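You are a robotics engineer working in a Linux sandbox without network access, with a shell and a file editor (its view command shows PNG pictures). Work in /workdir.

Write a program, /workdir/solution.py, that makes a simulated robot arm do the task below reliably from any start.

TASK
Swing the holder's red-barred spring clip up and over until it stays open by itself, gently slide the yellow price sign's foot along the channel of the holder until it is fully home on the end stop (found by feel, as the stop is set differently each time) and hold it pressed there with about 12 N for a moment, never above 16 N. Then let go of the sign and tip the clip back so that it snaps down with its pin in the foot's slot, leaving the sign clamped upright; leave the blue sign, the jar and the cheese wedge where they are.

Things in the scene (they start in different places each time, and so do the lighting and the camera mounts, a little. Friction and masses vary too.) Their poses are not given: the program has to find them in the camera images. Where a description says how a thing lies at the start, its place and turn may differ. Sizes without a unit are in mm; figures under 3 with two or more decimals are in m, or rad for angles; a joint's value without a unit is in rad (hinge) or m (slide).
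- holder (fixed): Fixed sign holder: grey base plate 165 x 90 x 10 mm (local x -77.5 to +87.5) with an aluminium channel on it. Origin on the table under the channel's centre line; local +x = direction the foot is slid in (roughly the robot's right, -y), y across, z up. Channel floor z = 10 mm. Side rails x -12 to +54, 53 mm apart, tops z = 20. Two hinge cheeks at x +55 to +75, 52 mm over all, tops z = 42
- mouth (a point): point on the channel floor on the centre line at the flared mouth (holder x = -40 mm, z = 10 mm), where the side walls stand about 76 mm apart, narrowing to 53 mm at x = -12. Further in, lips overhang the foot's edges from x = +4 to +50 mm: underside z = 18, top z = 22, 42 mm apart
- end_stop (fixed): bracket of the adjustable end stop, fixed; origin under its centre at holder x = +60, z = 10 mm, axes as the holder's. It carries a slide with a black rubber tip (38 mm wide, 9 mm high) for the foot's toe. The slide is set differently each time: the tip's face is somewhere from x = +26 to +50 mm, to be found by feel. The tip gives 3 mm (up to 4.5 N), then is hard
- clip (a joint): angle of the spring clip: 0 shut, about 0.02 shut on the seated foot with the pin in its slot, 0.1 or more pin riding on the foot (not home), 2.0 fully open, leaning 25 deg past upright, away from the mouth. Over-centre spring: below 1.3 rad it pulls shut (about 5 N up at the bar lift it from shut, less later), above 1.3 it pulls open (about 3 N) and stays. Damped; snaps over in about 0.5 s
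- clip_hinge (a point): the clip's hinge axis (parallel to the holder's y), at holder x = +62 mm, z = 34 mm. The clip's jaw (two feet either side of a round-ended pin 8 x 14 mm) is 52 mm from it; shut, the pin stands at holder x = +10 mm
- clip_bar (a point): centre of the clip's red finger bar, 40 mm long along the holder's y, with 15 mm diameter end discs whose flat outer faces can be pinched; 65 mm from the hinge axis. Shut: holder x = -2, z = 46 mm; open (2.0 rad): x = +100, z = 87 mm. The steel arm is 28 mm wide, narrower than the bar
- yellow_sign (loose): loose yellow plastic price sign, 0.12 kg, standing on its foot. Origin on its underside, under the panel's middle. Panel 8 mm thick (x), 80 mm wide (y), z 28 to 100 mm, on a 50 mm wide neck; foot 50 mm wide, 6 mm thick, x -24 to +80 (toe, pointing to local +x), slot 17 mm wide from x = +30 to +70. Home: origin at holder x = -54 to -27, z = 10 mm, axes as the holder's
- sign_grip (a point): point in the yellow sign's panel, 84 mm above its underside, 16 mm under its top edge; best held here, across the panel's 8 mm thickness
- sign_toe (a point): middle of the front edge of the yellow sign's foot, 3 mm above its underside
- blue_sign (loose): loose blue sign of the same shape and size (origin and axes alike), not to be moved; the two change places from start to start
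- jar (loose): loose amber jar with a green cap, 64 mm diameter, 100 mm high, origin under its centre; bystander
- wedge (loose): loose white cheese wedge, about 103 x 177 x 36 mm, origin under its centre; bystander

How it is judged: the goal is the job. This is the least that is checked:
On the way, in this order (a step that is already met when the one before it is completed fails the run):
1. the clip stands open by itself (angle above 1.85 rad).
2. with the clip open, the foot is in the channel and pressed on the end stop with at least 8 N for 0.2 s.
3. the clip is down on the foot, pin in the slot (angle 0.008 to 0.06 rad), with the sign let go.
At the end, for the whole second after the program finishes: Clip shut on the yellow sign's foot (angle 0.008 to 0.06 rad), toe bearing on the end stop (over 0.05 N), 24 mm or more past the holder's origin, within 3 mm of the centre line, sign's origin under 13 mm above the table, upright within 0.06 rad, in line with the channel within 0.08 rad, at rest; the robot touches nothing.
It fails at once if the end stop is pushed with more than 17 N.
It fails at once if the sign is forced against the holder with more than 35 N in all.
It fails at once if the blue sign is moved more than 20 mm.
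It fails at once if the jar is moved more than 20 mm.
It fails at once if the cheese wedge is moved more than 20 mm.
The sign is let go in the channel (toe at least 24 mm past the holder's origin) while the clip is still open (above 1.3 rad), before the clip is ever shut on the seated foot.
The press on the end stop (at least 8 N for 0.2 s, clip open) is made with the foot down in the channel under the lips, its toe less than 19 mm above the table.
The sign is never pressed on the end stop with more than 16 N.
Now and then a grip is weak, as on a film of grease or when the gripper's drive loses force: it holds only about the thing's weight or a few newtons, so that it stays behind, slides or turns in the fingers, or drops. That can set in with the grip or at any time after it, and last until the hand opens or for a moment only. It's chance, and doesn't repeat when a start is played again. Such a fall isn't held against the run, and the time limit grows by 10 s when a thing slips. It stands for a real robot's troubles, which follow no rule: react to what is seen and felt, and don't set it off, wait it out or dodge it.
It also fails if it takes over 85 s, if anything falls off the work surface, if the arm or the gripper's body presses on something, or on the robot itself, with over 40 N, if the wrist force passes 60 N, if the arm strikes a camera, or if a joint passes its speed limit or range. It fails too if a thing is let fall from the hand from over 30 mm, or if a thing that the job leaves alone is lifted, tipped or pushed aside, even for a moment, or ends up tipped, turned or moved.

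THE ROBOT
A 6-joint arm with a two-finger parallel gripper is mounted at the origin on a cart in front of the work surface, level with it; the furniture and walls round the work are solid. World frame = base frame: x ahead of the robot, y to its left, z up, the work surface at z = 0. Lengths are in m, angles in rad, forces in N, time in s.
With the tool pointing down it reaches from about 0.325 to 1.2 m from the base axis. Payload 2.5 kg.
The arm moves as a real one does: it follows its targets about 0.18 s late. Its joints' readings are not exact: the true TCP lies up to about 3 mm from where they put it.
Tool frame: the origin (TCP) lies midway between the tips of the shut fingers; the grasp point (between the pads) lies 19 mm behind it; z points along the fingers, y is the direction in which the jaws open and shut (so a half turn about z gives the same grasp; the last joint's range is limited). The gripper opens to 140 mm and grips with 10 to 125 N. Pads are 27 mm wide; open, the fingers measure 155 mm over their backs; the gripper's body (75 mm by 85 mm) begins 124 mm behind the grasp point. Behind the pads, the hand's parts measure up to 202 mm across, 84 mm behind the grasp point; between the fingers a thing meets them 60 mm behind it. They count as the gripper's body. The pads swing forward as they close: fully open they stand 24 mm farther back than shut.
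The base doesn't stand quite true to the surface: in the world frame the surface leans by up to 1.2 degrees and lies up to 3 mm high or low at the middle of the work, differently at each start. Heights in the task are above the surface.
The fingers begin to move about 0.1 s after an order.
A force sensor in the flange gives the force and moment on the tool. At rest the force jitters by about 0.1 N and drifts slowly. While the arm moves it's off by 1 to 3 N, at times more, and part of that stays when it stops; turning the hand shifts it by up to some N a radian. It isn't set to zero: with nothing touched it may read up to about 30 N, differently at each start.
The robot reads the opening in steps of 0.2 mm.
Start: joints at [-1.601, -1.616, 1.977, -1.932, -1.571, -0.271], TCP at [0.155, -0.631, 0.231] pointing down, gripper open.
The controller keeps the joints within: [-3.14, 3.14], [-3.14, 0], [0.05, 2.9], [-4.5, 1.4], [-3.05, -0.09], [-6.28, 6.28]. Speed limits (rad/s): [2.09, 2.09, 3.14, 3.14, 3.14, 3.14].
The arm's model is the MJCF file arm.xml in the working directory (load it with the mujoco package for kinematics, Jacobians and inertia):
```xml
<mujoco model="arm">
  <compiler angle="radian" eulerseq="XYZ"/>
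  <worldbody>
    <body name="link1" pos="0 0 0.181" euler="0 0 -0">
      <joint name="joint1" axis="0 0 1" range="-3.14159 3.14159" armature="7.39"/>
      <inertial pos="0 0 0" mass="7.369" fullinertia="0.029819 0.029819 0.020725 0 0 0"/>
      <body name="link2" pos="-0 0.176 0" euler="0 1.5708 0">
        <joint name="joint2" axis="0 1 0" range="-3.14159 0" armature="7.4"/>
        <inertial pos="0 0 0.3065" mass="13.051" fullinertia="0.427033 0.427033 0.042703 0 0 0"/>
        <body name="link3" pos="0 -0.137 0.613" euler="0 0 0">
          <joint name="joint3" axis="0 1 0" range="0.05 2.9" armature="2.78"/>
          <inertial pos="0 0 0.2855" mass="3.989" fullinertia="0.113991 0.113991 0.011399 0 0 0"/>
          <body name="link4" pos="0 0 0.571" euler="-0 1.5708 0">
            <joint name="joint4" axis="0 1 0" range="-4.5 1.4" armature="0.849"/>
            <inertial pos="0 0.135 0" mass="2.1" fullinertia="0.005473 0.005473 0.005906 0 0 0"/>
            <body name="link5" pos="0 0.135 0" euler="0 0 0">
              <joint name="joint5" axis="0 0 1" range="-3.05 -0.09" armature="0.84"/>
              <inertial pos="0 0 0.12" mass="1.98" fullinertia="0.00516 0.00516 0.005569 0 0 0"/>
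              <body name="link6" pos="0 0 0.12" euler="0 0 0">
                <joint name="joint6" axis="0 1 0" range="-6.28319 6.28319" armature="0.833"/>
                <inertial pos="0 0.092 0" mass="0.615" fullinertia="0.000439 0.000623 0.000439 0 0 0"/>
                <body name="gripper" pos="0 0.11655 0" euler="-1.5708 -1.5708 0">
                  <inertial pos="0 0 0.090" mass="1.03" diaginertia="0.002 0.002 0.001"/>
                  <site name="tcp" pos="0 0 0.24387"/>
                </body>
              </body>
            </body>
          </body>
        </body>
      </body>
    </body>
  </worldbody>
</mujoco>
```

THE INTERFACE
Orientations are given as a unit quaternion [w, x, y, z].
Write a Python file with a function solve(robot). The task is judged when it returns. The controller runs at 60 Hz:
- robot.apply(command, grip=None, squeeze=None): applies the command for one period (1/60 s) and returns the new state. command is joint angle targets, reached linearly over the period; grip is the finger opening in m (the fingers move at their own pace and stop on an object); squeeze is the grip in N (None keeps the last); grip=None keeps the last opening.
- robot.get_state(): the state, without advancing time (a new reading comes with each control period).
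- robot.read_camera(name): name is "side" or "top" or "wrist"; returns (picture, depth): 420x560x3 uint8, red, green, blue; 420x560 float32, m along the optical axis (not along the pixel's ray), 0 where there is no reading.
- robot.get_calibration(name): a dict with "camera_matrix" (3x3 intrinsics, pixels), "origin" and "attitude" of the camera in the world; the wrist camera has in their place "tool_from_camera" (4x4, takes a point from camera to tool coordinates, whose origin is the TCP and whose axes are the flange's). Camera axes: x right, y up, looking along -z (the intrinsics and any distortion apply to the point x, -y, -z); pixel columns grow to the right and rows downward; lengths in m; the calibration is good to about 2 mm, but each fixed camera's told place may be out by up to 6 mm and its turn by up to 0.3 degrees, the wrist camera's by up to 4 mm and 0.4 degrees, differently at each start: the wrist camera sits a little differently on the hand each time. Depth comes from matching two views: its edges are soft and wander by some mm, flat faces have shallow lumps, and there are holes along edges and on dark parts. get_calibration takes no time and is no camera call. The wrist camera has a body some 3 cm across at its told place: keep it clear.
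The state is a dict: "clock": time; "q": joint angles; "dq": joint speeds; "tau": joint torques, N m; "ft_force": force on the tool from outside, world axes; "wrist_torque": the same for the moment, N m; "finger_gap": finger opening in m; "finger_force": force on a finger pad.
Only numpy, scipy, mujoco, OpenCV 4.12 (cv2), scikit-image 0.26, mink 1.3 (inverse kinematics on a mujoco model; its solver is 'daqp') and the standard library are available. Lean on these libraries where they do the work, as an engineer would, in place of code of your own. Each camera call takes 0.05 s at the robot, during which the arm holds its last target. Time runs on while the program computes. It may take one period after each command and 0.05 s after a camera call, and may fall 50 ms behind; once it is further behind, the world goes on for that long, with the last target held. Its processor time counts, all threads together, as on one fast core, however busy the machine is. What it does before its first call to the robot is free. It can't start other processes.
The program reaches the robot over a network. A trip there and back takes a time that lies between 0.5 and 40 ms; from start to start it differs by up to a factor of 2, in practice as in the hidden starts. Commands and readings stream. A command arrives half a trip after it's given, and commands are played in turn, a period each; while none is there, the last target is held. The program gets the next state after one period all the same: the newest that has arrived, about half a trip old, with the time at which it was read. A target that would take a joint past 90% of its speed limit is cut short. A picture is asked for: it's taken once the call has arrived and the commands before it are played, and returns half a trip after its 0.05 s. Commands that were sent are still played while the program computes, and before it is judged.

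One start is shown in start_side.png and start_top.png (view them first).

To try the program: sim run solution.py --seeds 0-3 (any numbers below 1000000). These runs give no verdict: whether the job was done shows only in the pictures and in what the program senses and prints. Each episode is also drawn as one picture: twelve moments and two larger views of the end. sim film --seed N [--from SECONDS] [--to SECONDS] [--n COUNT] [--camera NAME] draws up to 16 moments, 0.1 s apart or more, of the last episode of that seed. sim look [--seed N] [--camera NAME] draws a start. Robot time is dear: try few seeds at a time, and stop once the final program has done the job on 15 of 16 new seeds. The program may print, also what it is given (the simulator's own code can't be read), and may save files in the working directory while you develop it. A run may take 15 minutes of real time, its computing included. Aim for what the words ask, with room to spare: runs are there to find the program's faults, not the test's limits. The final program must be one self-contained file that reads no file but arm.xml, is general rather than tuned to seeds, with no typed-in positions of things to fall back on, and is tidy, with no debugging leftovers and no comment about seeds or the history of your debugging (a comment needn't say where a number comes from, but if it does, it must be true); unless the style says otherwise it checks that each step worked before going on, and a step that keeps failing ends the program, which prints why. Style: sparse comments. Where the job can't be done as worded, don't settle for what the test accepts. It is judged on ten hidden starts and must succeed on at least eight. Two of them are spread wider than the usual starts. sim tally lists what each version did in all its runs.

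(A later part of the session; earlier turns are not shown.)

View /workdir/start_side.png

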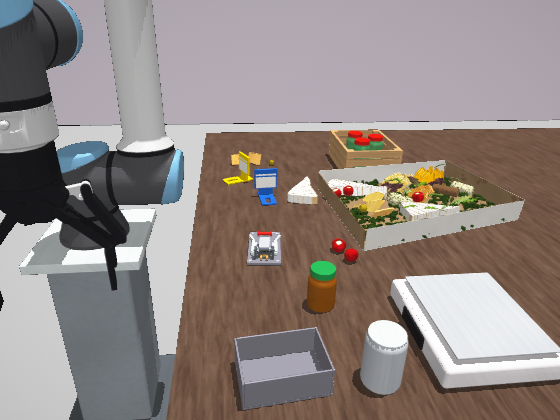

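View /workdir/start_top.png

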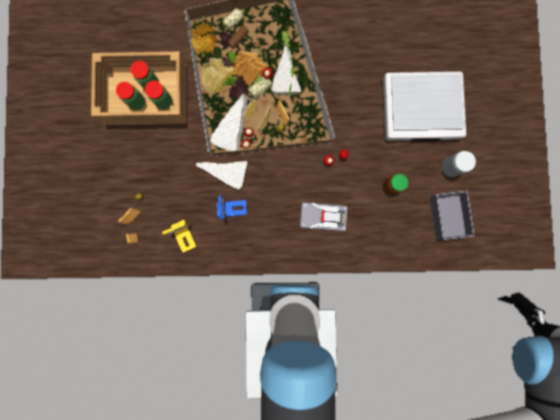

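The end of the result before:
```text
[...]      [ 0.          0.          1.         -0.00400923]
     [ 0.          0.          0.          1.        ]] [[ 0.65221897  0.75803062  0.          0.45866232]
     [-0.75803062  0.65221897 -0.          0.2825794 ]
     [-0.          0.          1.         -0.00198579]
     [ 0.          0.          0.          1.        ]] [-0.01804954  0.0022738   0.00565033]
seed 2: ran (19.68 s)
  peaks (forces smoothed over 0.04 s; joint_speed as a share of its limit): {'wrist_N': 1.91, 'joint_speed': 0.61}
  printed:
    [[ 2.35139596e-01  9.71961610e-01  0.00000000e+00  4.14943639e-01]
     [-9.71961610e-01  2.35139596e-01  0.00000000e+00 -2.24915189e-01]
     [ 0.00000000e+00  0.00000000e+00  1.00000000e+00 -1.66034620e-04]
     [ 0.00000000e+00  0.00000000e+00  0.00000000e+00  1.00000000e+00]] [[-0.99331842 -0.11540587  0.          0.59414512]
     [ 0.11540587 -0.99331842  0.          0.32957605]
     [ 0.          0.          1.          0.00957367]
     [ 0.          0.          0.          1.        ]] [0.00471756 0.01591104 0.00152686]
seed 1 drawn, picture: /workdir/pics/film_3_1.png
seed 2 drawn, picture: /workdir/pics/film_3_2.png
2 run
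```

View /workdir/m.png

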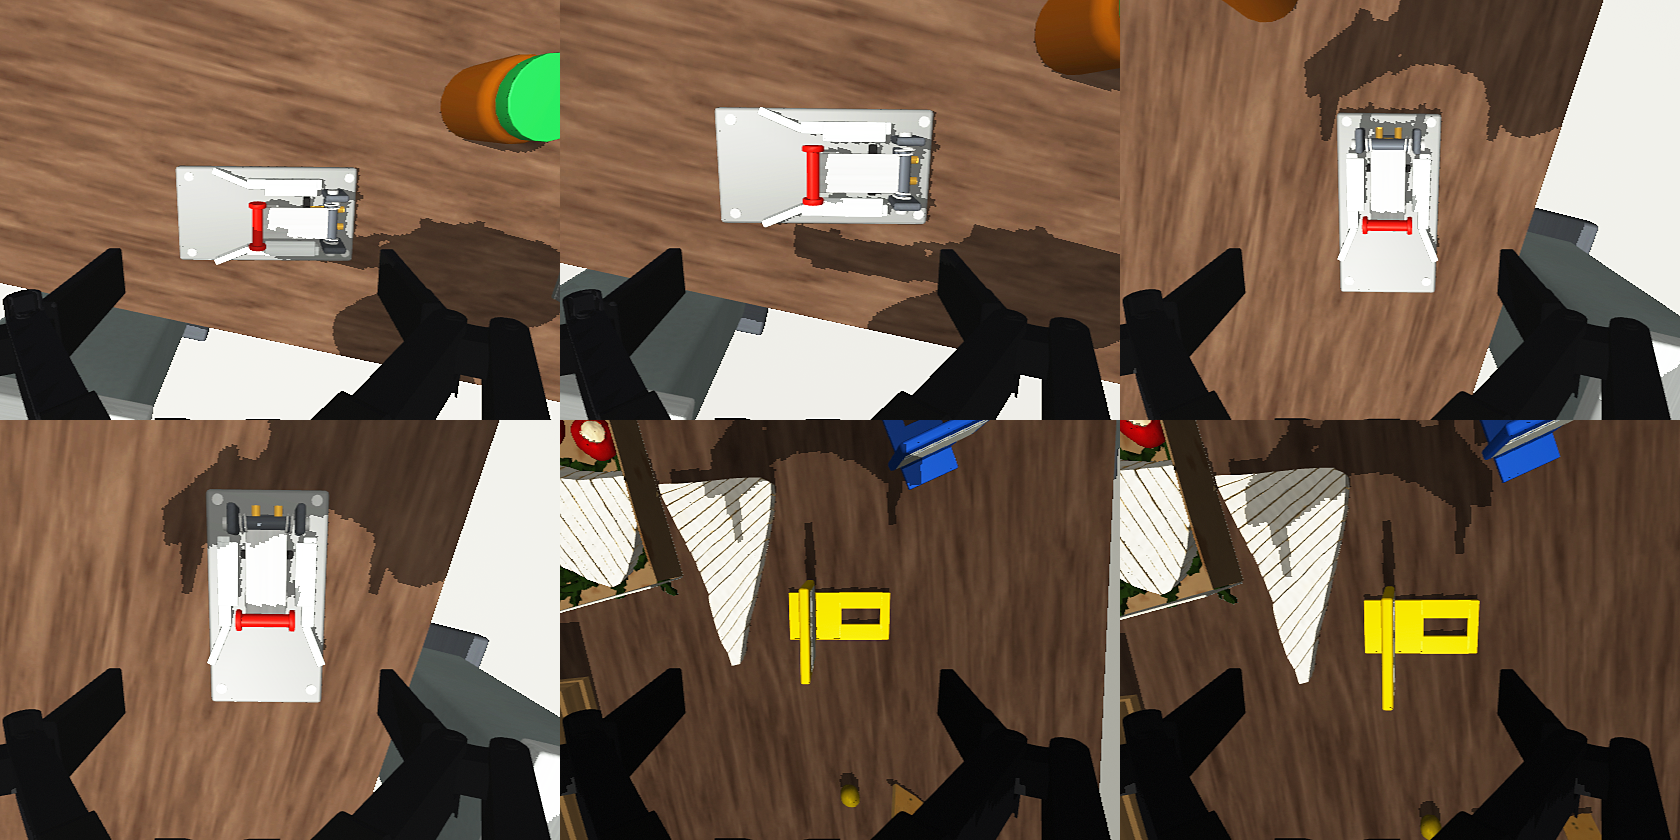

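```bash
cd /workdir; ls dev; cat > dev/v2.py <<'E'
import pickle,cv2,numpy as np,sys
sys.path.insert(0,'dev'); from base import *
d=pickle.load(open('dev/p1_0.pkl','rb'))
rows=[]
for k,F,box,hi in [('h2','H',(140,90,390,240),.055),('h4','H',(145,100,395,250),.055),('s2','S',(170,155,420,305),.11)]:
    v=d[k]; P=xf(inv(d[F]),cloud(v)); h=P[...,2]
    dv=cv2.applyColorMap(np.clip((h+.005)/(hi+.005)*255,0,255).astype(np.uint8),cv2.COLORMAP_TURBO); dv[v['dep']==0]=0
    x0,y0,x1,y1=box
    rows.append(cv2.resize(np.hstack([v['rgb'][y0:y1,x0:x1,::-1],dv[y0:y1,x0:x1]]),None,fx=3.2,fy=3.2,interpolation=cv2.INTER_NEAREST))
    if k=='h2': print(np.round(h[120:215:6,150:230:6]*1000,1))
cv2.imwrite('m.png',np.vstack(rows))
L=d['log']
for i in range(0,len(L),20):
    _,T,A,s=L[i]; print(round(s['clock'],2),np.round((A[:3,3]-T[:3,3])*1e3,2),np.round(s['ft_force'],2),np.round(s['wrist_torque'],3))
E
python dev/v2.py
```

View /workdir/m.png

```text
base.py
p0.pkl
p1_0.pkl
p1_1.pkl
probe0.py
probe1.py
run.py
v0.py
v1.py
[[ -6.4   2.2   3.7   5.2   5.3   4.2   2.6   5.1   4.7   4.3   9.4  13.8
   13.6  12.3]
 [ -6.6   3.6   5.    5.    4.8   4.1   2.8   4.7   4.2   3.3   2.8   4.3
    5.3  13.3]
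 [ -5.5  -2.4   3.9   4.4   3.9   5.1   3.5   4.7   4.2   3.2   4.    4.2
    4.3   3.4]
 [ -5.1  -3.5   5.2   4.3   4.4   4.8   2.8   3.8   5.2   2.6   4.7   3.8
    4.4   4.4]
 [ -6.6  -2.6   4.8   4.6   3.8   4.8   4.2   2.8   4.2   2.8   3.8   4.6
    3.9   4.3]
 [ -9.1  -4.    4.6   5.6   4.4   4.8   4.4   3.8   4.9   4.1   4.1   3.
    3.7   3.7]
 [ -6.5  -2.2   3.9   5.2   4.6   4.7   3.6   4.1   4.5   4.4   4.1   4.5
    3.    4.2]
 [ -7.2  -6.5   4.6   5.4   4.8   2.9   4.    4.2   3.9   4.6   2.8   4.4
    3.7   3.1]
 [ -6.   -6.    3.6   4.2   4.4   3.9   3.8   5.8   4.3   3.8   4.6   2.5
    2.6   3.5]
 [ -6.   -5.1   3.5   4.    2.9   3.1   4.4   4.5   5.    3.9   2.7   4.2
    3.7   2.5]
 [ -6.   -6.7   4.1   4.6   4.    4.5   3.9   3.6   2.7   3.8   5.4   2.2
    5.1   3.2]
 [ -5.3  -7.2   4.8   4.9   4.9   2.6   4.6   4.7   3.6   3.8   4.1   3.2
    4.1   2.9]
 [ -6.6  -6.7   3.8   4.2   4.9   3.8   4.7   4.9   5.4   4.3   3.7   3.4
    3.3   5.1]
 [ -6.7  -8.6   3.9   3.3   3.6   4.8   4.1   3.9   4.5   4.    3.1   5.8
    4.7   2.9]
 [ -6.4  -7.5   5.4   4.7   4.5   3.3   4.3   4.    4.5   4.1   4.3   3.7
    3.8   3.3]
 [ -6.8  -7.7   4.1   4.1   4.    3.7   5.3   2.8   3.3 303.6   3.6   4.2
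    7.2  10.5]]
0.17 [-0.01 -0.01 -0.  ] [ -0.4   -3.23 -13.23] [ 0.063 -0.215  0.047]
0.5 [  0.     0.23 -25.69] [ -0.42  -3.65 -14.58] [ 0.072 -0.199  0.046]
0.83 [ 0.   -0.3  -5.54] [ -0.32  -4.08 -12.29] [ 0.039 -0.215  0.058]
1.17 [12.02  7.97 -1.63] [ -2.36  -5.16 -12.59] [-0.078  0.     0.039]
1.5 [ 97.79  78.65 -14.44] [  0.76  -5.85 -14.84] [-0.058 -0.12   0.03 ]
1.83 [206.88 227.9  -42.61] [  2.71  -2.13 -14.34] [ 0.241 -0.276  0.014]
2.17 [253.26 362.48 -71.12] [ -0.93   0.61 -13.18] [ 0.456 -0.089 -0.01 ]
2.5 [-0.25 -2.    1.14] [ -1.09  -1.39 -13.63] [ 0.276  0.029 -0.009]
2.83 [ 0.04 -0.09  8.83] [ -1.39  -1.21 -13.29] [ 0.195  0.036 -0.033]
3.17 [ 0.07 -0.08 16.14] [ -0.31  -1.47 -12.76] [ 0.209  0.027 -0.016]
3.5 [ 0.03 -0.03 13.61] [ -1.03  -1.6  -12.74] [ 0.209  0.036 -0.01 ]
3.83 [-0.04  0.05  4.12] [ -1.41  -1.33 -12.73] [ 0.203  0.038 -0.018]
4.17 [-0.02  0.02  0.12] [ -1.24  -1.9  -13.23] [ 0.213  0.024 -0.006]
4.58 [0.04 0.01 0.04] [ -0.79  -1.62 -12.5 ] [ 0.212  0.029 -0.01 ]
4.92 [4.01 0.94 4.13] [ -0.48  -1.86 -12.97] [ 0.226  0.009 -0.023]
5.25 [10.26  2.39 10.56] [ -0.34  -1.15 -12.72] [ 0.218  0.002 -0.011]
5.58 [10.76  2.54 11.04] [ -2.13  -0.37 -12.34] [ 0.216  0.05  -0.023]
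5.92 [4.89 1.2  5.03] [ -1.33  -2.2  -13.05] [ 0.198  0.045 -0.026]
6.25 [0.3  0.11 0.3 ] [ -0.64  -1.97 -13.33] [ 0.207  0.029 -0.006]
6.58 [0.01 0.01 0.01] [ -0.45  -1.85 -13.37] [ 0.213  0.025 -0.01 ]
7.0 [-2.12 -0.48 -1.75] [ -0.37  -1.59 -13.25] [ 0.22   0.044 -0.032]
7.33 [-8.74 -2.07 -7.21] [ -1.57  -1.29 -14.16] [ 0.222  0.002 -0.001]
7.67 [-11.41  -2.79  -9.4 ] [  0.58  -2.2  -12.96] [ 0.201 -0.104  0.023]
8.0 [-7.02 -1.77 -5.77] [ -0.22  -3.   -12.05] [ 0.119 -0.206  0.036]
8.33 [-0.93 -0.26 -0.76] [ -0.42  -3.52 -13.32] [ 0.068 -0.212  0.042]
8.67 [-0.02 -0.01 -0.01] [ -0.29  -3.79 -13.35] [ 0.053 -0.204  0.061]
9.08 [ 0.11 -0.45  0.69] [ -0.19  -3.44 -13.5 ] [ 0.055 -0.196  0.057]
9.42 [ 1.02 -4.11  6.32] [ -0.83  -3.7  -12.96] [ 0.034 -0.195  0.062]
9.75 [ 1.69 -6.85 10.51] [  0.19  -4.14 -13.03] [ 0.043 -0.189  0.04 ]
10.08 [ 1.31 -5.36  8.25] [ -0.26  -3.68 -12.91] [ 0.069 -0.198  0.063]
10.42 [ 0.3  -1.34  2.09] [ -0.77  -3.47 -12.93] [ 0.071 -0.189  0.053]
10.75 [ 0.01 -0.03  0.06] [ -0.19  -3.42 -13.49] [ 0.055 -0.184  0.048]
11.17 [ 0.01 -0.01 -1.02] [ -0.43  -3.76 -13.08] [ 0.049 -0.203  0.057]
11.5 [ -0.16   0.16 -33.1 ] [ -0.84  -3.52 -14.85] [ 0.054 -0.199  0.059]
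11.83 [  0.36  -0.39 -36.73] [ -0.06  -4.79 -12.57] [ 0.059 -0.209  0.055]
12.17 [ 0.26 -0.27 -3.58] [  0.02  -2.46 -13.74] [ 0.054 -0.2    0.057]
12.5 [2.52 1.91 0.32] [ -0.47  -4.86 -13.8 ] [ 0.021 -0.154  0.056]
12.83 [23.43 19.05  4.14] [ -0.56  -2.79 -12.44] [-0.02  -0.126  0.05 ]
13.17 [70.99 67.07 11.54] [  0.32  -4.18 -12.63] [-0.06  -0.152  0.042]
13.5 [131.66 156.29  18.82] [  0.46  -4.73 -13.4 ] [-0.07  -0.22   0.078]
13.83 [178.59 279.46  21.78] [ -0.31  -5.27 -12.63] [ 0.006 -0.264  0.049]
14.17 [195.19 403.62  19.92] [  2.02  -3.56 -11.47] [ 0.068 -0.226  0.073]
14.5 [191.35 489.5   16.61] [ -0.62  -3.79 -13.42] [ 0.094 -0.201  0.068]
14.83 [ 0.51 -3.2   0.17] [ -1.1   -3.55 -13.23] [ 0.055 -0.195  0.068]
15.17 [ 2.83 -0.39  4.23] [ -0.93  -3.53 -13.13] [-0.031 -0.213  0.058]
15.5 [ 6.14 -0.69  9.24] [ -0.96  -3.27 -12.55] [-0.039 -0.182  0.061]
15.83 [ 3.33 -0.4   5.03] [ -0.72  -3.53 -12.67] [-0.026 -0.169  0.055]
16.17 [ 0.15 -0.02  0.25] [ -0.75  -3.88 -12.92] [-0.037 -0.185  0.054]
16.5 [-0.   -0.01 -0.  ] [ -0.19  -4.   -12.95] [-0.033 -0.182  0.052]
16.92 [-2.21  0.26  5.81] [ -0.34  -4.34 -12.13] [-0.028 -0.177  0.063]
17.25 [-5.92  0.74 15.23] [ -0.48  -3.28 -13.06] [-0.018 -0.172  0.054]
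17.58 [-3.85  0.44  9.64] [  0.04  -4.02 -12.78] [-0.016 -0.204  0.072]
17.92 [-0.34 -0.    0.62] [ -0.94  -4.33 -12.91] [-0.025 -0.207  0.076]
18.25 [-0.   -0.    0.01] [ -0.67  -3.73 -12.63] [-0.024 -0.201  0.065]
```

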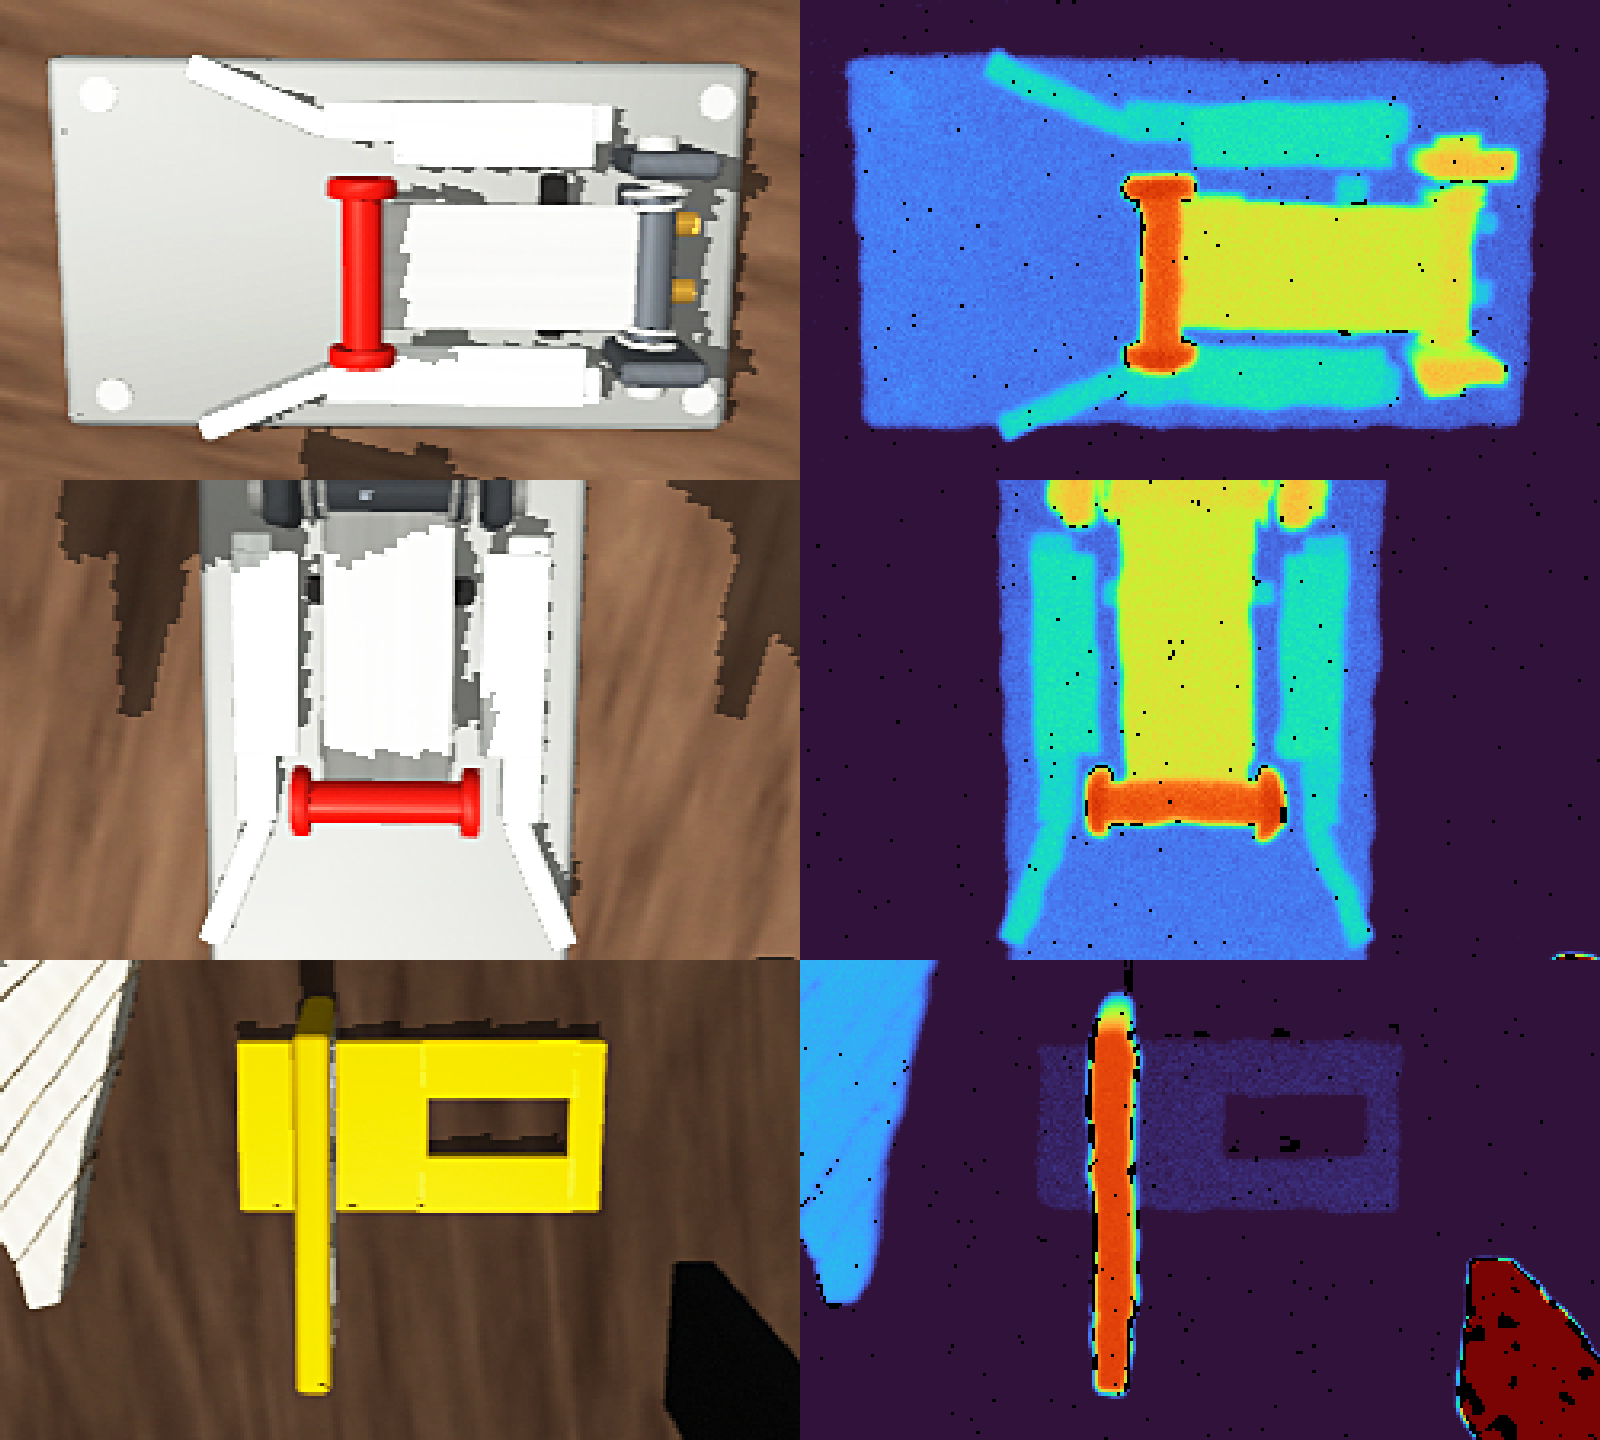

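```bash
cd /workdir; cat > dev/a_head.py <<'E'
"""Open the holder's clip, seat the yellow sign on the end stop, and snap the clip shut."""
import itertools

import cv2
import mujoco
import numpy as np
from numpy.linalg import inv, norm
from scipy import ndimage
from scipy.optimize import least_squares
from scipy.spatial.transform import Rotation
from skimage.measure import find_contours

DT = 1 / 60
MM = 1e-3
TRIES = 4

# Shapes as boxes (low corner, high corner) in their own frames.
PLATE = MM * np.array([[[-77.5, -45, 0], [87.5, 45, 10]]])
SIGN = MM * np.array([
    [[-4, -40, 28], [4, 40, 100]],
    [[-4, -25, 0], [4, 25, 28]],
    [[-24, -25, 0], [30, 25, 6]],
    [[-24, -25, 0], [80, -8.5, 6]],
    [[-24, 8.5, 0], [80, 25, 6]],
    [[70, -25, 0], [80, 25, 6]],
])
TOE = 80 * MM
FLOOR = 10 * MM
HINGE = MM * np.array([62, 0, 34])
BAR = MM * np.array([-64, 0, 12])  # from the hinge, clip shut
BAR_RADIUS = 4 * MM

# Tool pointing down, with the jaws along or across a thing's x axis.
ALONG = np.array([[0, 1, 0, 0], [1, 0, 0, 0], [0, 0, -1, 0], [0, 0, 0, 1.0]])
ACROSS = np.diag([1.0, -1, -1, 1])


class StepFailed(Exception):
    """A step did not work and may be tried again."""


class GiveUp(Exception):
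    """The job cannot go on."""


def pose(position=(0, 0, 0), rotvec=(0, 0, 0)):
    T = np.eye(4)
    T[:3, :3] = Rotation.from_rotvec(rotvec).as_matrix()
    T[:3, 3] = position
    return T


def shift(x=0.0, y=0.0, z=0.0):
    return pose((x, y, z))


def transform(T, points):
    return np.asarray(points) @ T[:3, :3].T + T[:3, 3]


def rotvec(T):
    return Rotation.from_matrix(T[:3, :3]).as_rotvec()


def tilt(T):
    return np.arccos(min(T[2, 2], 1.0))


def yaw(T):
    return np.arctan2(T[1, 0], T[0, 0])


def bar_at(angle):
    return HINGE + Rotation.from_rotvec((0, angle, 0)).apply(BAR)

E
cat > dev/b_vision.py <<'E'

# ---------------------------------------------------------------- vision

class View:
    """One colour and depth picture, with its points in the world frame."""

    def __init__(self, rgb, depth, K, camera):
        self.depth, self.K = depth, K
        self.camera = camera @ np.diag([1.0, -1, -1, 1])
        self.valid = depth > 0
        hue, sat, val = cv2.split(cv2.cvtColor(rgb, cv2.COLOR_RGB2HSV))
        self.yellow = (hue >= 22) & (hue <= 36) & (sat > 130) & (val > 50)
        self.red = ((hue <= 4) | (hue >= 174)) & (sat > 150) & (val > 50)
        self.grey = (sat < 65) & (val > 40)

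    def points(self, mask):
        rows, cols = np.nonzero(mask & self.valid)
        rays = np.c_[cols, rows, np.ones(len(rows))] @ inv(self.K).T
        return transform(self.camera, rays * self.depth[rows, cols, None])

    def project(self, points):
        pixels = transform(inv(self.camera), points) @ self.K.T
        return pixels[..., :2] / pixels[..., 2:]

    def table(self):
        """A frame whose xy plane is the work surface."""
        grid = np.zeros_like(self.valid)
        grid[::5, ::5] = True
        p = self.points(grid & ~self.grey)
        p = p[np.abs(p[:, 2]) < 0.03]
        if len(p) < 300:
            raise StepFailed("the work surface is not in view")
        A = np.c_[p[:, :2], np.ones(len(p))]
        error = p[:, 2] - np.median(p[:, 2])
        for band in MM * np.array([12, 8, 5, 3, 3]):
            near = np.abs(error) < band
            plane = np.linalg.lstsq(A[near], p[near, 2], rcond=None)[0]
            error = p[:, 2] - A @ plane
        return pose((0, 0, plane[2]), (plane[1], -plane[0], 0))


def blobs(mask, bridge, min_area):
    closed = cv2.morphologyEx(mask.astype(np.uint8), cv2.MORPH_CLOSE, np.ones((bridge, bridge), np.uint8))
    count, labels, stats, _ = cv2.connectedComponentsWithStats(closed)
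    return [labels == i for i in range(1, count) if stats[i, cv2.CC_STAT_AREA] >= min_area]


def rectangle(points):
    """Centre, unit long axis and (length, width) of the tightest rectangle."""
    centre, size, angle = cv2.minAreaRect(points[:, :2].astype(np.float32))
    angle = np.radians(angle) + (np.pi / 2 if size[0] < size[1] else 0)
    return np.array(centre), np.array([np.cos(angle), np.sin(angle)]), np.array([max(size), min(size)])


def on_table(table, xy, direction):
    return table @ pose((*xy, 0), (0, 0, np.arctan2(direction[1], direction[0])))


def spot_holder(view, table):
    """Rough pose of the grey plate of the right size that carries something red."""
    found = []
    for blob in blobs(view.grey, 3, 300):
        p = transform(inv(table), view.points(blob))
        p = p[(p[:, 2] > -0.01) & (p[:, 2] < 0.06)]
        if len(p) < 200:
            continue
        centre, axis, size = rectangle(p)
        misfit = np.abs(size - (PLATE[0, 1] - PLATE[0, 0])[:2]).max()
        if np.cov((p[:, :2] - centre) @ axis, p[:, 2])[0, 1] < 0:
            axis = -axis
        holder = on_table(table, centre - PLATE[0, :, 0].mean() * axis, axis)
        if misfit < 0.03 and len(bar_points(view, holder, 0.02)) >= 3:
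            found.append((misfit, holder))
    if not found:
        raise StepFailed("the holder is not in view")
    return min(found, key=lambda f: f[0])[1]


def spot_sign(view, table):
    """Rough pose of the yellow thing that has a tall thin panel and a flat foot."""
    found = []
    for blob in blobs(view.yellow, 5, 100):
        p = transform(inv(table), view.points(blob & view.yellow))
        panel, foot = p[(p[:, 2] > 0.055) & (p[:, 2] < 0.125)], p[np.abs(p[:, 2]) < 0.025]
        if len(panel) < 10 or len(foot) < 40:
            continue
        centre, axis, size = rectangle(panel)
        normal = np.array([-axis[1], axis[0]])
        reach = (foot[:, :2] - centre) @ normal
        if reach.mean() < 0:
            normal, reach = -normal, -reach
        misfit = max(abs(size[0] - 0.08), abs(np.percentile(reach, 99) - TOE))
        if misfit < 0.035:
            found.append((misfit, on_table(table, centre, normal)))
    if not found:
        raise StepFailed("no yellow sign is seen standing")
    return min(found, key=lambda f: f[0])[1]


def box_distance(boxes, points):
    gap = np.abs(points[:, None] - boxes.mean(1)) - (boxes[:, 1] - boxes[:, 0]) / 2
    return (norm(np.maximum(gap, 0), axis=2) + np.minimum(gap.max(2), 0)).min(1)


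def outline_distance(view, corners, pixels):
    """Signed distance of pixels from the joint silhouette of boxes, given by their corners."""
    distances = []
    for box in view.project(corners):
        hull = box[cv2.convexHull(box.astype(np.float32), returnPoints=False)[:, 0]]
        edges = np.roll(hull, -1, 0) - hull
        normals = edges[:, ::-1] * (1, -1) / norm(edges, axis=1, keepdims=True)
        distances.append((pixels @ normals.T - (hull * normals).sum(1)).max(1))
    return np.min(distances, 0)


def thin(rows, count):
    return rows[::max(1, len(rows) // count)]


def fit_shape(view, boxes, mask, guess, free, reach):
    """Refine a pose so that the boxes match the mask's outline and depth."""
    corners = np.array([list(itertools.product(*box.T)) for box in boxes])
    inner = view.points(ndimage.binary_erosion(mask, iterations=2))
    inner = thin(inner, 3000)
    inner = thin(inner[box_distance(boxes, transform(inv(guess), inner)) < reach], 300)
    outline = np.vstack([np.empty((0, 2))] + find_contours(mask, 0.5))[:, ::-1]
    pixel = norm(guess[:3, 3] - view.camera[:3, 3]) / view.K[0, 0]
    outline = thin(outline[np.abs(outline_distance(view, transform(guess, corners), outline)) * pixel < reach], 300)
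    if len(inner) < 50 or len(outline) < 50:
        raise StepFailed("too little of the thing is in view")

    def moved(x):
        step = np.zeros(6)
        step[free] = x
        return guess @ pose(step[:3] * MM, step[3:] * 0.02)

    def residuals(x):
        T = moved(x)
        return np.r_[outline_distance(view, transform(T, corners), outline) * pixel,
                     box_distance(boxes, transform(inv(T), inner))] / MM

    x = np.zeros(len(free))
    for scale in (3.0, 0.7):
        result = least_squares(residuals, x, loss="cauchy", f_scale=scale, ftol=1e-4, max_nfev=20)
        x = result.x
    if max(np.median(np.abs(part)) for part in np.split(result.fun, [len(outline)])) > 1.5:
        raise StepFailed("the shape does not fit the picture")
    return moved(x)


def fit_holder(view, rough):
    level = view.table()
    local = inv(level) @ rough
    guess = on_table(level, local[:2, 3], local[:2, 0])
    return fit_shape(view, PLATE, ndimage.binary_fill_holes(view.grey), guess, [0, 1, 2, 5], 0.02)


def fit_sign(view, guess):
    return fit_shape(view, SIGN, view.yellow, guess, [0, 1, 2, 3, 4, 5], 0.03)


def bar_points(view, holder, slack):
    """Red points near the bar's arc, from the hinge, in the holder's axes."""
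    p = transform(inv(holder), view.points(view.red)) - HINGE
    radius = np.hypot(p[:, 0], p[:, 2])
    return p[(np.abs(p[:, 1]) < 0.014) & (np.abs(radius - norm(BAR)) < slack) & (p[:, 2] > -slack)]


def clip_angle(view, holder):
    p = bar_points(view, holder, 0.012)
    if len(p) < 30:
        raise StepFailed("the clip's bar is not in view")
    surface = np.median(p, 0)
    ray = surface + HINGE - transform(inv(holder), view.camera[:3, 3])
    x, _, z = surface + 0.85 * BAR_RADIUS * ray / norm(ray)
    return np.arctan2(z, -x) - np.arctan2(BAR[2], -BAR[0])

E
cat > dev/t1.py <<'E'
import pickle,time
exec(open('dev/a_head.py').read()+open('dev/b_vision.py').read())
np.set_printoptions(precision=2,suppress=True)
def V(v): return View(v['rgb'],v['dep'],v['K'],v['T']@np.diag([1,-1,-1,1.]))
def show(n,T): print(n,T[:3,3]*1e3,np.degrees([T[0,2],T[1,2],yaw(T)]))
for f in (0,1):
    d=pickle.load(open(f'dev/p1_{f}.pkl','rb')); t=time.time(); v=V(d['top']); tb=v.table(); H=spot_holder(v,tb); S=spot_sign(v,tb); print(time.time()-t); show('H',H); show('S',S)
    for k in ['h1','h2','h3','h4']:
        v=V(d[k]); t=time.time(); h=fit_holder(v,H); show(k,h); print('   ',time.time()-t,clip_angle(v,h), 'z over table',(inv(v.table())@h)[2,3]*1e3)
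        p=transform(inv(h),v.points(v.red)); p=p[norm(p,axis=1)<.08]; print('    bar y',np.percentile(p[:,1],[.3,99.7])*1e3)
    for k in ['s1','s2']:
        v=V(d[k]); t=time.time(); tb=v.table(); r=spot_sign(v,tb); show(' rough',r); s=fit_sign(v,r); show(k,s); print('   ',time.time()-t,(inv(tb)@s)[2,3]*1e3)
E
OMP_NUM_THREADS=1 python dev/t1.py
```

```text
0.026774883270263672
H [ 415.87 -224.54   -0.3 ] [ -0.28  -0.9  -76.  ]
S [596.63 336.32   9.44] [ -0.28  -0.9  172.4 ]
h1 [ 406.93 -227.22   -7.09] [ -0.05  -0.82 -77.02]
    0.02483820915222168 0.008902848901555821 z over table 0.6550315116234375
    bar y [-25.45  20.27]
h2 [ 407.57 -227.34   -7.14] [ -0.08  -0.84 -77.14]
    0.021137714385986328 0.005568174979140111 z over table 0.6998468219110163
    bar y [-21.9   19.88]
h3 [ 406.86 -223.25   -6.96] [  0.22  -0.97 -77.22]
    0.022300243377685547 0.002029872460014265 z over table 0.7571117186728163
    bar y [-19.82  20.54]
h4 [ 406.73 -223.04   -6.94] [  0.23  -0.97 -77.2 ]
    0.021989822387695312 0.003141867194217468 z over table 0.9466734051283884
    bar y [-19.97  19.77]
Traceback (most recent call last):
  File "/workdir/dev/t1.py", line 12, in <module>
    v=V(d[k]); t=time.time(); tb=v.table(); r=spot_sign(v,tb); show(' rough',r); s=fit_sign(v,r); show(k,s); print('   ',time.time()-t,(inv(tb)@s)[2,3]*1e3)
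                                              ~~~~~~~~~^^^^^^
  File "<string>", line 171, in spot_sign
StepFailed: no yellow sign is seen standing
```

```bash
cd /workdir; cat > dev/t2.py <<'E'
import pickle,time
exec(open('dev/a_head.py').read()+open('dev/b_vision.py').read())
np.set_printoptions(precision=3,suppress=True)
def V(v): return View(v['rgb'],v['dep'],v['K'],v['T']@np.diag([1,-1,-1,1.]))
d=pickle.load(open(f'dev/p1_0.pkl','rb')); view=V(d['s1']); table=view.table(); print(table)
for blob in blobs(view.yellow,5,100):
    p = transform(inv(table), view.points(blob & view.yellow)); print(len(p),np.percentile(p,[0,5,50,95,100],axis=0))
    panel=p[(p[:, 2] > 0.055) & (p[:, 2] < 0.125)]
    if len(panel)>10: print(rectangle(panel))
print(cv2.cvtColor(d['s1']['rgb'],cv2.COLOR_RGB2HSV)[180,235:290:4])
E
python dev/t2.py
```

```text
[[ 1.     0.     0.005  0.   ]
 [ 0.     1.    -0.012  0.   ]
 [-0.005  0.012  1.    -0.001]
 [ 0.     0.     0.     1.   ]]
1513 [[0.576 0.29  0.   ]
 [0.578 0.292 0.006]
 [0.585 0.325 0.097]
 [0.607 0.363 0.102]
 [0.611 0.387 0.103]]
(array([0.587, 0.334]), array([0.119, 0.993]), array([0.088, 0.013]))
2984 [[ 0.501  0.306 -0.001]
 [ 0.508  0.311  0.004]
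 [ 0.547  0.332  0.007]
 [ 0.578  0.358  0.008]
 [ 0.583  0.364  0.022]]
320 [[0.558 0.527 0.002]
 [0.56  0.529 0.011]
 [0.568 0.535 0.019]
 [0.577 0.551 0.022]
 [0.579 0.557 0.024]]
[[ 28 255 248]
 [ 24 255 189]
 [ 28 255 247]
 [ 26 255 242]
 [ 37  17 135]
 [ 23 214  94]
 [ 28 255 249]
 [ 28 255 249]
 [ 28 255 249]
 [ 28 255 248]
 [ 28 255 249]
 [ 28 255 249]
 [ 28 255 249]
 [ 28 255 249]]
```

```bash
cd /workdir; python - <<'E'
s=open('dev/b_vision.py').read()
s=s.replace("""    for blob in blobs(view.yellow, 5, 100):""","""    bridge = int(0.018 * view.K[0, 0] / view.camera[2, 3]) | 1
    for blob in blobs(view.yellow, bridge, 100):""")
open('dev/b_vision.py','w').write(s)
E
OMP_NUM_THREADS=1 python dev/t1.py
```

```text
0.019286632537841797
H [ 415.87 -224.54   -0.3 ] [ -0.28  -0.9  -76.  ]
S [596.63 336.32   9.44] [ -0.28  -0.9  172.4 ]
h1 [ 406.93 -227.22   -7.09] [ -0.05  -0.82 -77.02]
    0.02495408058166504 0.008902848901555821 z over table 0.6550315116234375
    bar y [-25.45  20.27]
h2 [ 407.57 -227.34   -7.14] [ -0.08  -0.84 -77.14]
    0.02209162712097168 0.005568174979140111 z over table 0.6998468219110163
    bar y [-21.9   19.88]
h3 [ 406.86 -223.25   -6.96] [  0.22  -0.97 -77.22]
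    0.02312445640563965 0.002029872460014265 z over table 0.7571117186728163
    bar y [-19.82  20.54]
h4 [ 406.73 -223.04   -6.94] [  0.23  -0.97 -77.2 ]
    0.024158477783203125 0.003141867194217468 z over table 0.9466734051283884
    bar y [-19.97  19.77]
 rough [586.98 333.96   0.29] [  0.3   -0.71 173.18]
s1 [584.26 329.98   1.08] [  0.34  -0.54 173.1 ]
    0.04474925994873047 0.8163985504491748
 rough [586.44 336.48   0.44] [  0.3   -0.73 173.72]
s2 [584.64 329.92   1.31] [  0.18  -0.81 173.13]
    0.046930789947509766 0.9442399461874176
0.016419410705566406
H [ 512.63 -163.12   -4.05] [  1.01  -0.13 -75.06]
S [461.96 286.83  -2.11] [  1.01  -0.13 -47.26]
h1 [ 512.06 -167.65   -0.82] [  1.33  -0.13 -74.23]
    0.019856691360473633 0.004664877324477734 z over table 0.9659655766336896
    bar y [-23.87  19.86]
h2 [ 512.23 -167.78   -1.17] [  1.32  -0.15 -74.64]
    0.020775794982910156 0.0044658529329142105 z over table 0.8053414280845204
    bar y [-22.28  19.5 ]
h3 [ 515.98 -167.61   -0.81] [  1.2   -0.22 -74.77]
    0.021521806716918945 0.0006785631198597819 z over table 0.938052956848505
    bar y [-19.1  21.1]
h4 [ 515.95 -167.61   -1.13] [  1.21  -0.22 -74.78]
    0.02132725715637207 0.007886841532120797 z over table 0.7945743206291492
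    bar y [-19.58  21.81]
 rough [452.85 276.28  -1.14] [  1.36   0.15 -52.25]
s1 [457.44 277.76  -0.24] [  1.74   0.27 -52.48]
    0.04523015022277832 1.0043996153338703
 rough [451.63 273.82  -1.17] [  1.36   0.16 -51.73]
s2 [457.5  277.69  -0.39] [  1.23   0.04 -52.25]
    0.06318068504333496 0.932721777022652
```

```bash
cd /workdir; cat > dev/c_arm.py <<'E'

# ---------------------------------------------------------------- arm

def ease(u):
    return u ** 3 * (10 - 15 * u + 6 * u * u)


def deadband(value, width):
    return value - np.clip(value, -width, width)


class Arm:
    """Cartesian moves, gripper, force readings and pictures."""

    def __init__(self, robot):
        self.model = mujoco.MjModel.from_xml_path("arm.xml")
        self.data = mujoco.MjData(self.model)
        self.robot = robot
        self.state = robot.get_state()
        self.q = np.array(self.state["q"])
        self.target = self.forward(self.q)
        self.readings = [self.state["ft_force"]]
        self.zero = self.readings[0]
        self.wrist_camera = np.array(robot.get_calibration("wrist")["tool_from_camera"])

    def forward(self, q):
        self.data.qpos[:] = q
        mujoco.mj_kinematics(self.model, self.data)
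        T = np.eye(4)
        T[:3, :3] = self.data.site("tcp").xmat.reshape(3, 3)
        T[:3, 3] = self.data.site("tcp").xpos
        return T

    def inverse(self, T):
        q, J = self.q.copy(), np.zeros((6, 6))
        for _ in range(10):
            now = self.forward(q)
            error = np.r_[T[:3, 3] - now[:3, 3], rotvec(T @ inv(now))]
            if np.abs(error).max() < 2e-6:
                low, high = self.model.jnt_range.T
                if np.all((q > low + 0.02) & (q < high - 0.02)):
                    return q
                break
            mujoco.mj_comPos(self.model, self.data)
            mujoco.mj_jacSite(self.model, self.data, J[:3], J[3:], self.data.site("tcp").id)
            q += np.linalg.solve(J, error)
        raise GiveUp("a pose is out of the arm's reach")

    @property
    def tool(self):
        return self.forward(self.state["q"])

    @property
    def gap(self):
        return self.state["finger_gap"]

    def force(self, frame=np.eye(4), samples=3):
        """Force on the tool since the last tare, in the frame's axes."""
        return (np.mean(self.readings[-samples:], 0) - self.zero) @ frame[:3, :3]

    def step(self, target=None, **fingers):
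        if target is not None:
            self.q, self.target = self.inverse(target), target
        self.state = self.robot.apply(self.q, **fingers)
        self.readings = self.readings[-30:] + [self.state["ft_force"]]

    def wait(self, seconds):
        for _ in range(round(seconds / DT)):
            self.step()

    def tare(self):
        self.wait(0.2)
        self.zero = np.mean(self.readings[-12:], 0)

    def follow(self, path, seconds, limit=25.0, watch=None):
        """Run along path(0..1); stop and fail if the force changes by more than the limit."""
        before = self.force()
        count = int(np.ceil(seconds / DT))
        for i in range(1, count + 1):
            self.step(path(ease(i / count)))
            if norm(self.force() - before) > limit:
                self.step(self.tool)
                raise StepFailed("the hand met something on its way")
            if watch:
                watch(i)

    def move(self, goal, speed=0.3, limit=25.0):
        start = self.target
        travel, turn = goal[:3, 3] - start[:3, 3], rotvec(goal @ inv(start))

        def path(u):
            T = pose(rotvec=u * turn) @ start
            T[:3, 3] = start[:3, 3] + u * travel
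            return T

        self.follow(path, 0.3 + max(norm(travel) / speed, norm(turn) / 1.2), limit)

    def rise_to(self, height):
        if self.target[2, 3] < height:
            self.move(shift(z=height - self.target[2, 3]) @ self.target, 0.2, limit=40.0)

    def grip(self, gap, squeeze=None):
        """Order an opening and wait until the fingers have stopped."""
        self.step(grip=gap, squeeze=squeeze)
        self.wait(0.2)
        for _ in range(20):
            before = self.gap
            self.wait(0.1)
            if abs(self.gap - before) < 0.3 * MM:
                break

    def ease_fingers(self, gap, speed):
        start = self.gap
        for opening in np.linspace(start, gap, int(abs(gap - start) / speed / DT) + 2):
            self.step(grip=opening)

    def look(self, settle=0.35):
        self.wait(settle)
        rgb, depth = self.robot.read_camera("wrist")
        self.state = self.robot.get_state()
        K = self.robot.get_calibration("wrist")["camera_matrix"]
        return View(rgb, depth, K, self.tool @ self.wrist_camera)

    def look_from_top(self):
        info = self.robot.get_calibration("top")
        camera = pose(info["origin"], Rotation.from_quat(info["attitude"], scalar_first=True).as_rotvec())
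        return View(*self.robot.read_camera("top"), info["camera_matrix"], camera)

E
cat > dev/d_exp.py <<'E'

GRASP=shift(z=0.065)@ALONG
def solve(robot):
    arm=Arm(robot); v=arm.look_from_top(); tb=v.table(); H=spot_holder(v,tb); S=spot_sign(v,tb)
    arm.step(grip=.075,squeeze=20)
    arm.move(H@shift(0,-.02,.16)@ALONG,.45); arm.move(H@shift(0,-.02,.09)@ALONG)
    H1=fit_holder(arm.look(),H); R1=arm.tool[:3,:3]
    arm.move(H1@shift(-.01,0,.09)@ACROSS); v=arm.look(); H2=fit_holder(v,H1); R2=arm.tool[:3,:3]
    e=np.linalg.solve((R1-R2)[:2,:2],(H2-H1)[:2,3]); print('cam',e*1e3,clip_angle(v,H2))
    arm.wrist_camera=shift(*e)@arm.wrist_camera; H=pose(R1[:,:2]@e)@H1
    at=lambda a:H@pose(bar_at(a)-(0,0,.013))@ACROSS
    mark('pinch')
    arm.move(shift(z=.03)@at(0)); arm.move(at(0),.1); arm.wait(.2); arm.tare(); arm.ease_fingers(.034,.06); arm.grip(.03,20); print('gap',arm.gap,arm.force(H))
    mark('swing')
    arm.follow(lambda u:at(1.9*u),2.5); arm.wait(.3); mark('rel'); arm.grip(.075); arm.rise_to(.14)
    arm.move(H@shift(.03,0,.14)@ALONG); v=arm.look(); print('clip',clip_angle(v,H)); H3=fit_holder(v,H); print((inv(H)@H3)[:3,3]*1e3, rotvec(inv(H)@H3))
    arm.step(grip=.05)
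    arm.move(S@shift(0,0,.15)@ALONG); v=arm.look(); S=fit_sign(v,spot_sign(v,v.table()))
    mark('grasp')
    arm.move(S@GRASP,.1); arm.wait(.2); arm.tare(); arm.ease_fingers(.004,.05); arm.grip(0,60); print('gap',arm.gap,arm.force(S))
    mark('lift'); arm.move(shift(z=.13)@arm.target,.15)
    v=arm.look(); G=inv(arm.tool)@fit_sign(v,arm.tool@inv(GRASP)); print('inhand',(GRASP@G)[:3,3]*1e3,rotvec(GRASP@G))
    mark('carry')
    arm.move(H@shift(-.102,0,.13)@inv(G),.2); arm.move(H@shift(-.102,0,.014)@inv(G),.12)
    v=arm.look(); G=inv(arm.tool)@fit_sign(v,arm.tool@G); print('inhand',(GRASP@G)[:3,3]*1e3,rotvec(GRASP@G))
    try: H3=fit_holder(v,H); print('holder',(inv(H)@H3)[:3,3]*1e3, rotvec(inv(H)@H3))
    except StepFailed as e: print(e)
    mark('touch',H=H,G=G)
    p=np.array([-.102,0,.013]); at=lambda p:H@pose(p)@inv(G); arm.move(at(p)); arm.wait(.2); arm.tare()
    while arm.force(H)[2]<3 and p[2]>.006:
        p[2]-=.0015*DT; arm.step(at(p))
    arm.wait(.3); print('touch',p,arm.force(H)); p[2]+=.0015; arm.move(at(p)); arm.wait(.3); arm.look(0)
    mark('slide')
    while p[0]<-.02 and -arm.force(H)[0]<2.5:
        f=arm.force(H); p+=DT*np.array([.02 if p[0]<-.062 else .004,*(.0002*deadband(f[1:],1))]); arm.step(at(p))
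    mark('press')
    for i in range(360):
        f=arm.force(H); p+=DT*np.array([np.clip(.0002*(12+f[0]),-.003,.0015),*(.0002*deadband(f[1:],.7))]); arm.step(at(p))
    v=arm.look(0); G2=inv(arm.tool)@fit_sign(v,arm.tool@G); print('inhand',(GRASP@G2)[:3,3]*1e3,rotvec(GRASP@G2)); print('sign',(inv(H)@arm.tool@G2)[:3,3]*1e3)
    mark('unload')
    for i in range(600):
        f=arm.force(H); p+=DT*np.array([-.0012,*(.0002*deadband(f[1:],.7))]); arm.step(at(p))
        if -arm.force(H,6)[0]<1.2: break
    v=arm.look(); print('sign',(inv(H)@fit_sign(v,arm.tool@G))[:3,3]*1e3)
    mark('release'); arm.step(squeeze=10); arm.ease_fingers(.012,.004); arm.grip(.03)
    v=arm.look(); S=fit_sign(v,arm.tool@G); print('sign',(inv(H)@S)[:3,3]*1e3)
    mark('close'); arm.rise_to(.14); arm.step(grip=0,squeeze=20)
    arm.move(H@shift(.123,0,.14)@ALONG); arm.move(H@shift(.123,0,.078)@ALONG,.1); mark('push')
    arm.follow(lambda u:H@pose(bar_at(2-.95*u)+(.0235-.012*u,0,-.009))@ALONG,1.5); arm.wait(.6); arm.rise_to(.14); arm.step(grip=.1)
    arm.move(H@shift(0,0,.14)@ALONG); v=arm.look(); print('clip',clip_angle(v,H)); print('sign',(inv(H)@fit_sign(v,S))[:3,3]*1e3)
E
cat > dev/wrap.py <<'E'

import pickle as _pk, zlib as _z, traceback as _tb
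np.set_printoptions(precision=3,suppress=True,linewidth=160)
_L=dict(steps=[],shots=[],marks=[])
def mark(name,**k): _L['marks'].append((len(_L['steps']),name,k))
class _Proxy:
    def __init__(s,r): s.r=r
    def apply(s,q,**k):
        st=s.r.apply(q,**k); _L['steps'].append((np.array(q),k,st)); return st
    def get_state(s): return s.r.get_state()
    def get_calibration(s,n): return s.r.get_calibration(n)
    def read_camera(s,n):
        o=s.r.read_camera(n); _L['shots'].append((len(_L['steps']),n,o,s.r.get_calibration(n),s.r.get_state())); return o
_solve=solve
def solve(robot):
    try: _solve(_Proxy(robot))
    except Exception: print(_tb.format_exc())
    name='%08x'%_z.crc32(robot.get_calibration('top')['origin'].tobytes()); print('log',name)
    _pk.dump(_L,open('/workdir/dev/log_%s.pkl'%name,'wb'))
E
cat dev/a_head.py dev/b_vision.py dev/c_arm.py dev/d_exp.py dev/wrap.py > dev/run.py; sim run dev/run.py --seeds 1
```

```text
seed 1: ran (56.13 s, 0.26 s of it while the program computed)
  peaks (forces smoothed over 0.04 s; joint_speed as a share of its limit): {'wrist_N': 13.77, 'joint_speed': 0.57}
  printed:
    cam [1.035 2.528] 0.0016755979461103299
    gap 0.039071999999999996 [-1.764  1.499  2.724]
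    clip 1.9966946181536214
    [ 0.656 -0.23   0.584] [0.    0.    0.007]
    gap 0.005984 [ 0.019 -0.313  3.028]
    inhand [ 0.299  0.206 -0.089] [0.007 0.005 0.   ]
    inhand [ 0.158  0.279 -0.026] [ 0.009  0.005 -0.   ]
    the shape does not fit the picture
    touch [-0.102  0.     0.009] [-1.172 -0.974  6.515]
    inhand [-1.531  0.315 -0.075] [ 0.008  0.024 -0.   ]
    sign [-37.224  -0.2    12.02 ]
    sign [-39.57    0.005  11.53 ]
    sign [-40.388   0.076  10.166]
    clip 0.01961095874894242
    Traceback (most recent call last):
      File "/workdir/dev/run.py", line 447, in solve
        try: _solve(_Proxy(robot))
             ~~~~~~^^^^^^^^^^^^^^^
      File "/workdir/dev/run.py", line 431, in solve
        arm.move(H@shift(0,0,.14)@ALONG); v=arm.look(); print('clip',clip_angle(v,H)); print('sign',(inv(H)@fit_sign(v,S))[:3,3]*1e3)
                                                                                                            ~~~~~~~~^^^^^
      File "/workdir/dev/run.py", line 235, in fit_sign
        return fit_shape(view, SIGN, view.yellow, guess, [0, 1, 2, 3, 4, 5], 0.03)
      File "/workdir/dev/run.py", line 223, in fit_shape
        raise StepFailed("the shape does not fit the picture")
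    program.StepFailed: the shape does not fit the picture
    
    log eccf9108
seed 1 drawn, picture: /workdir/pics/film_4_1.png
1 run
```

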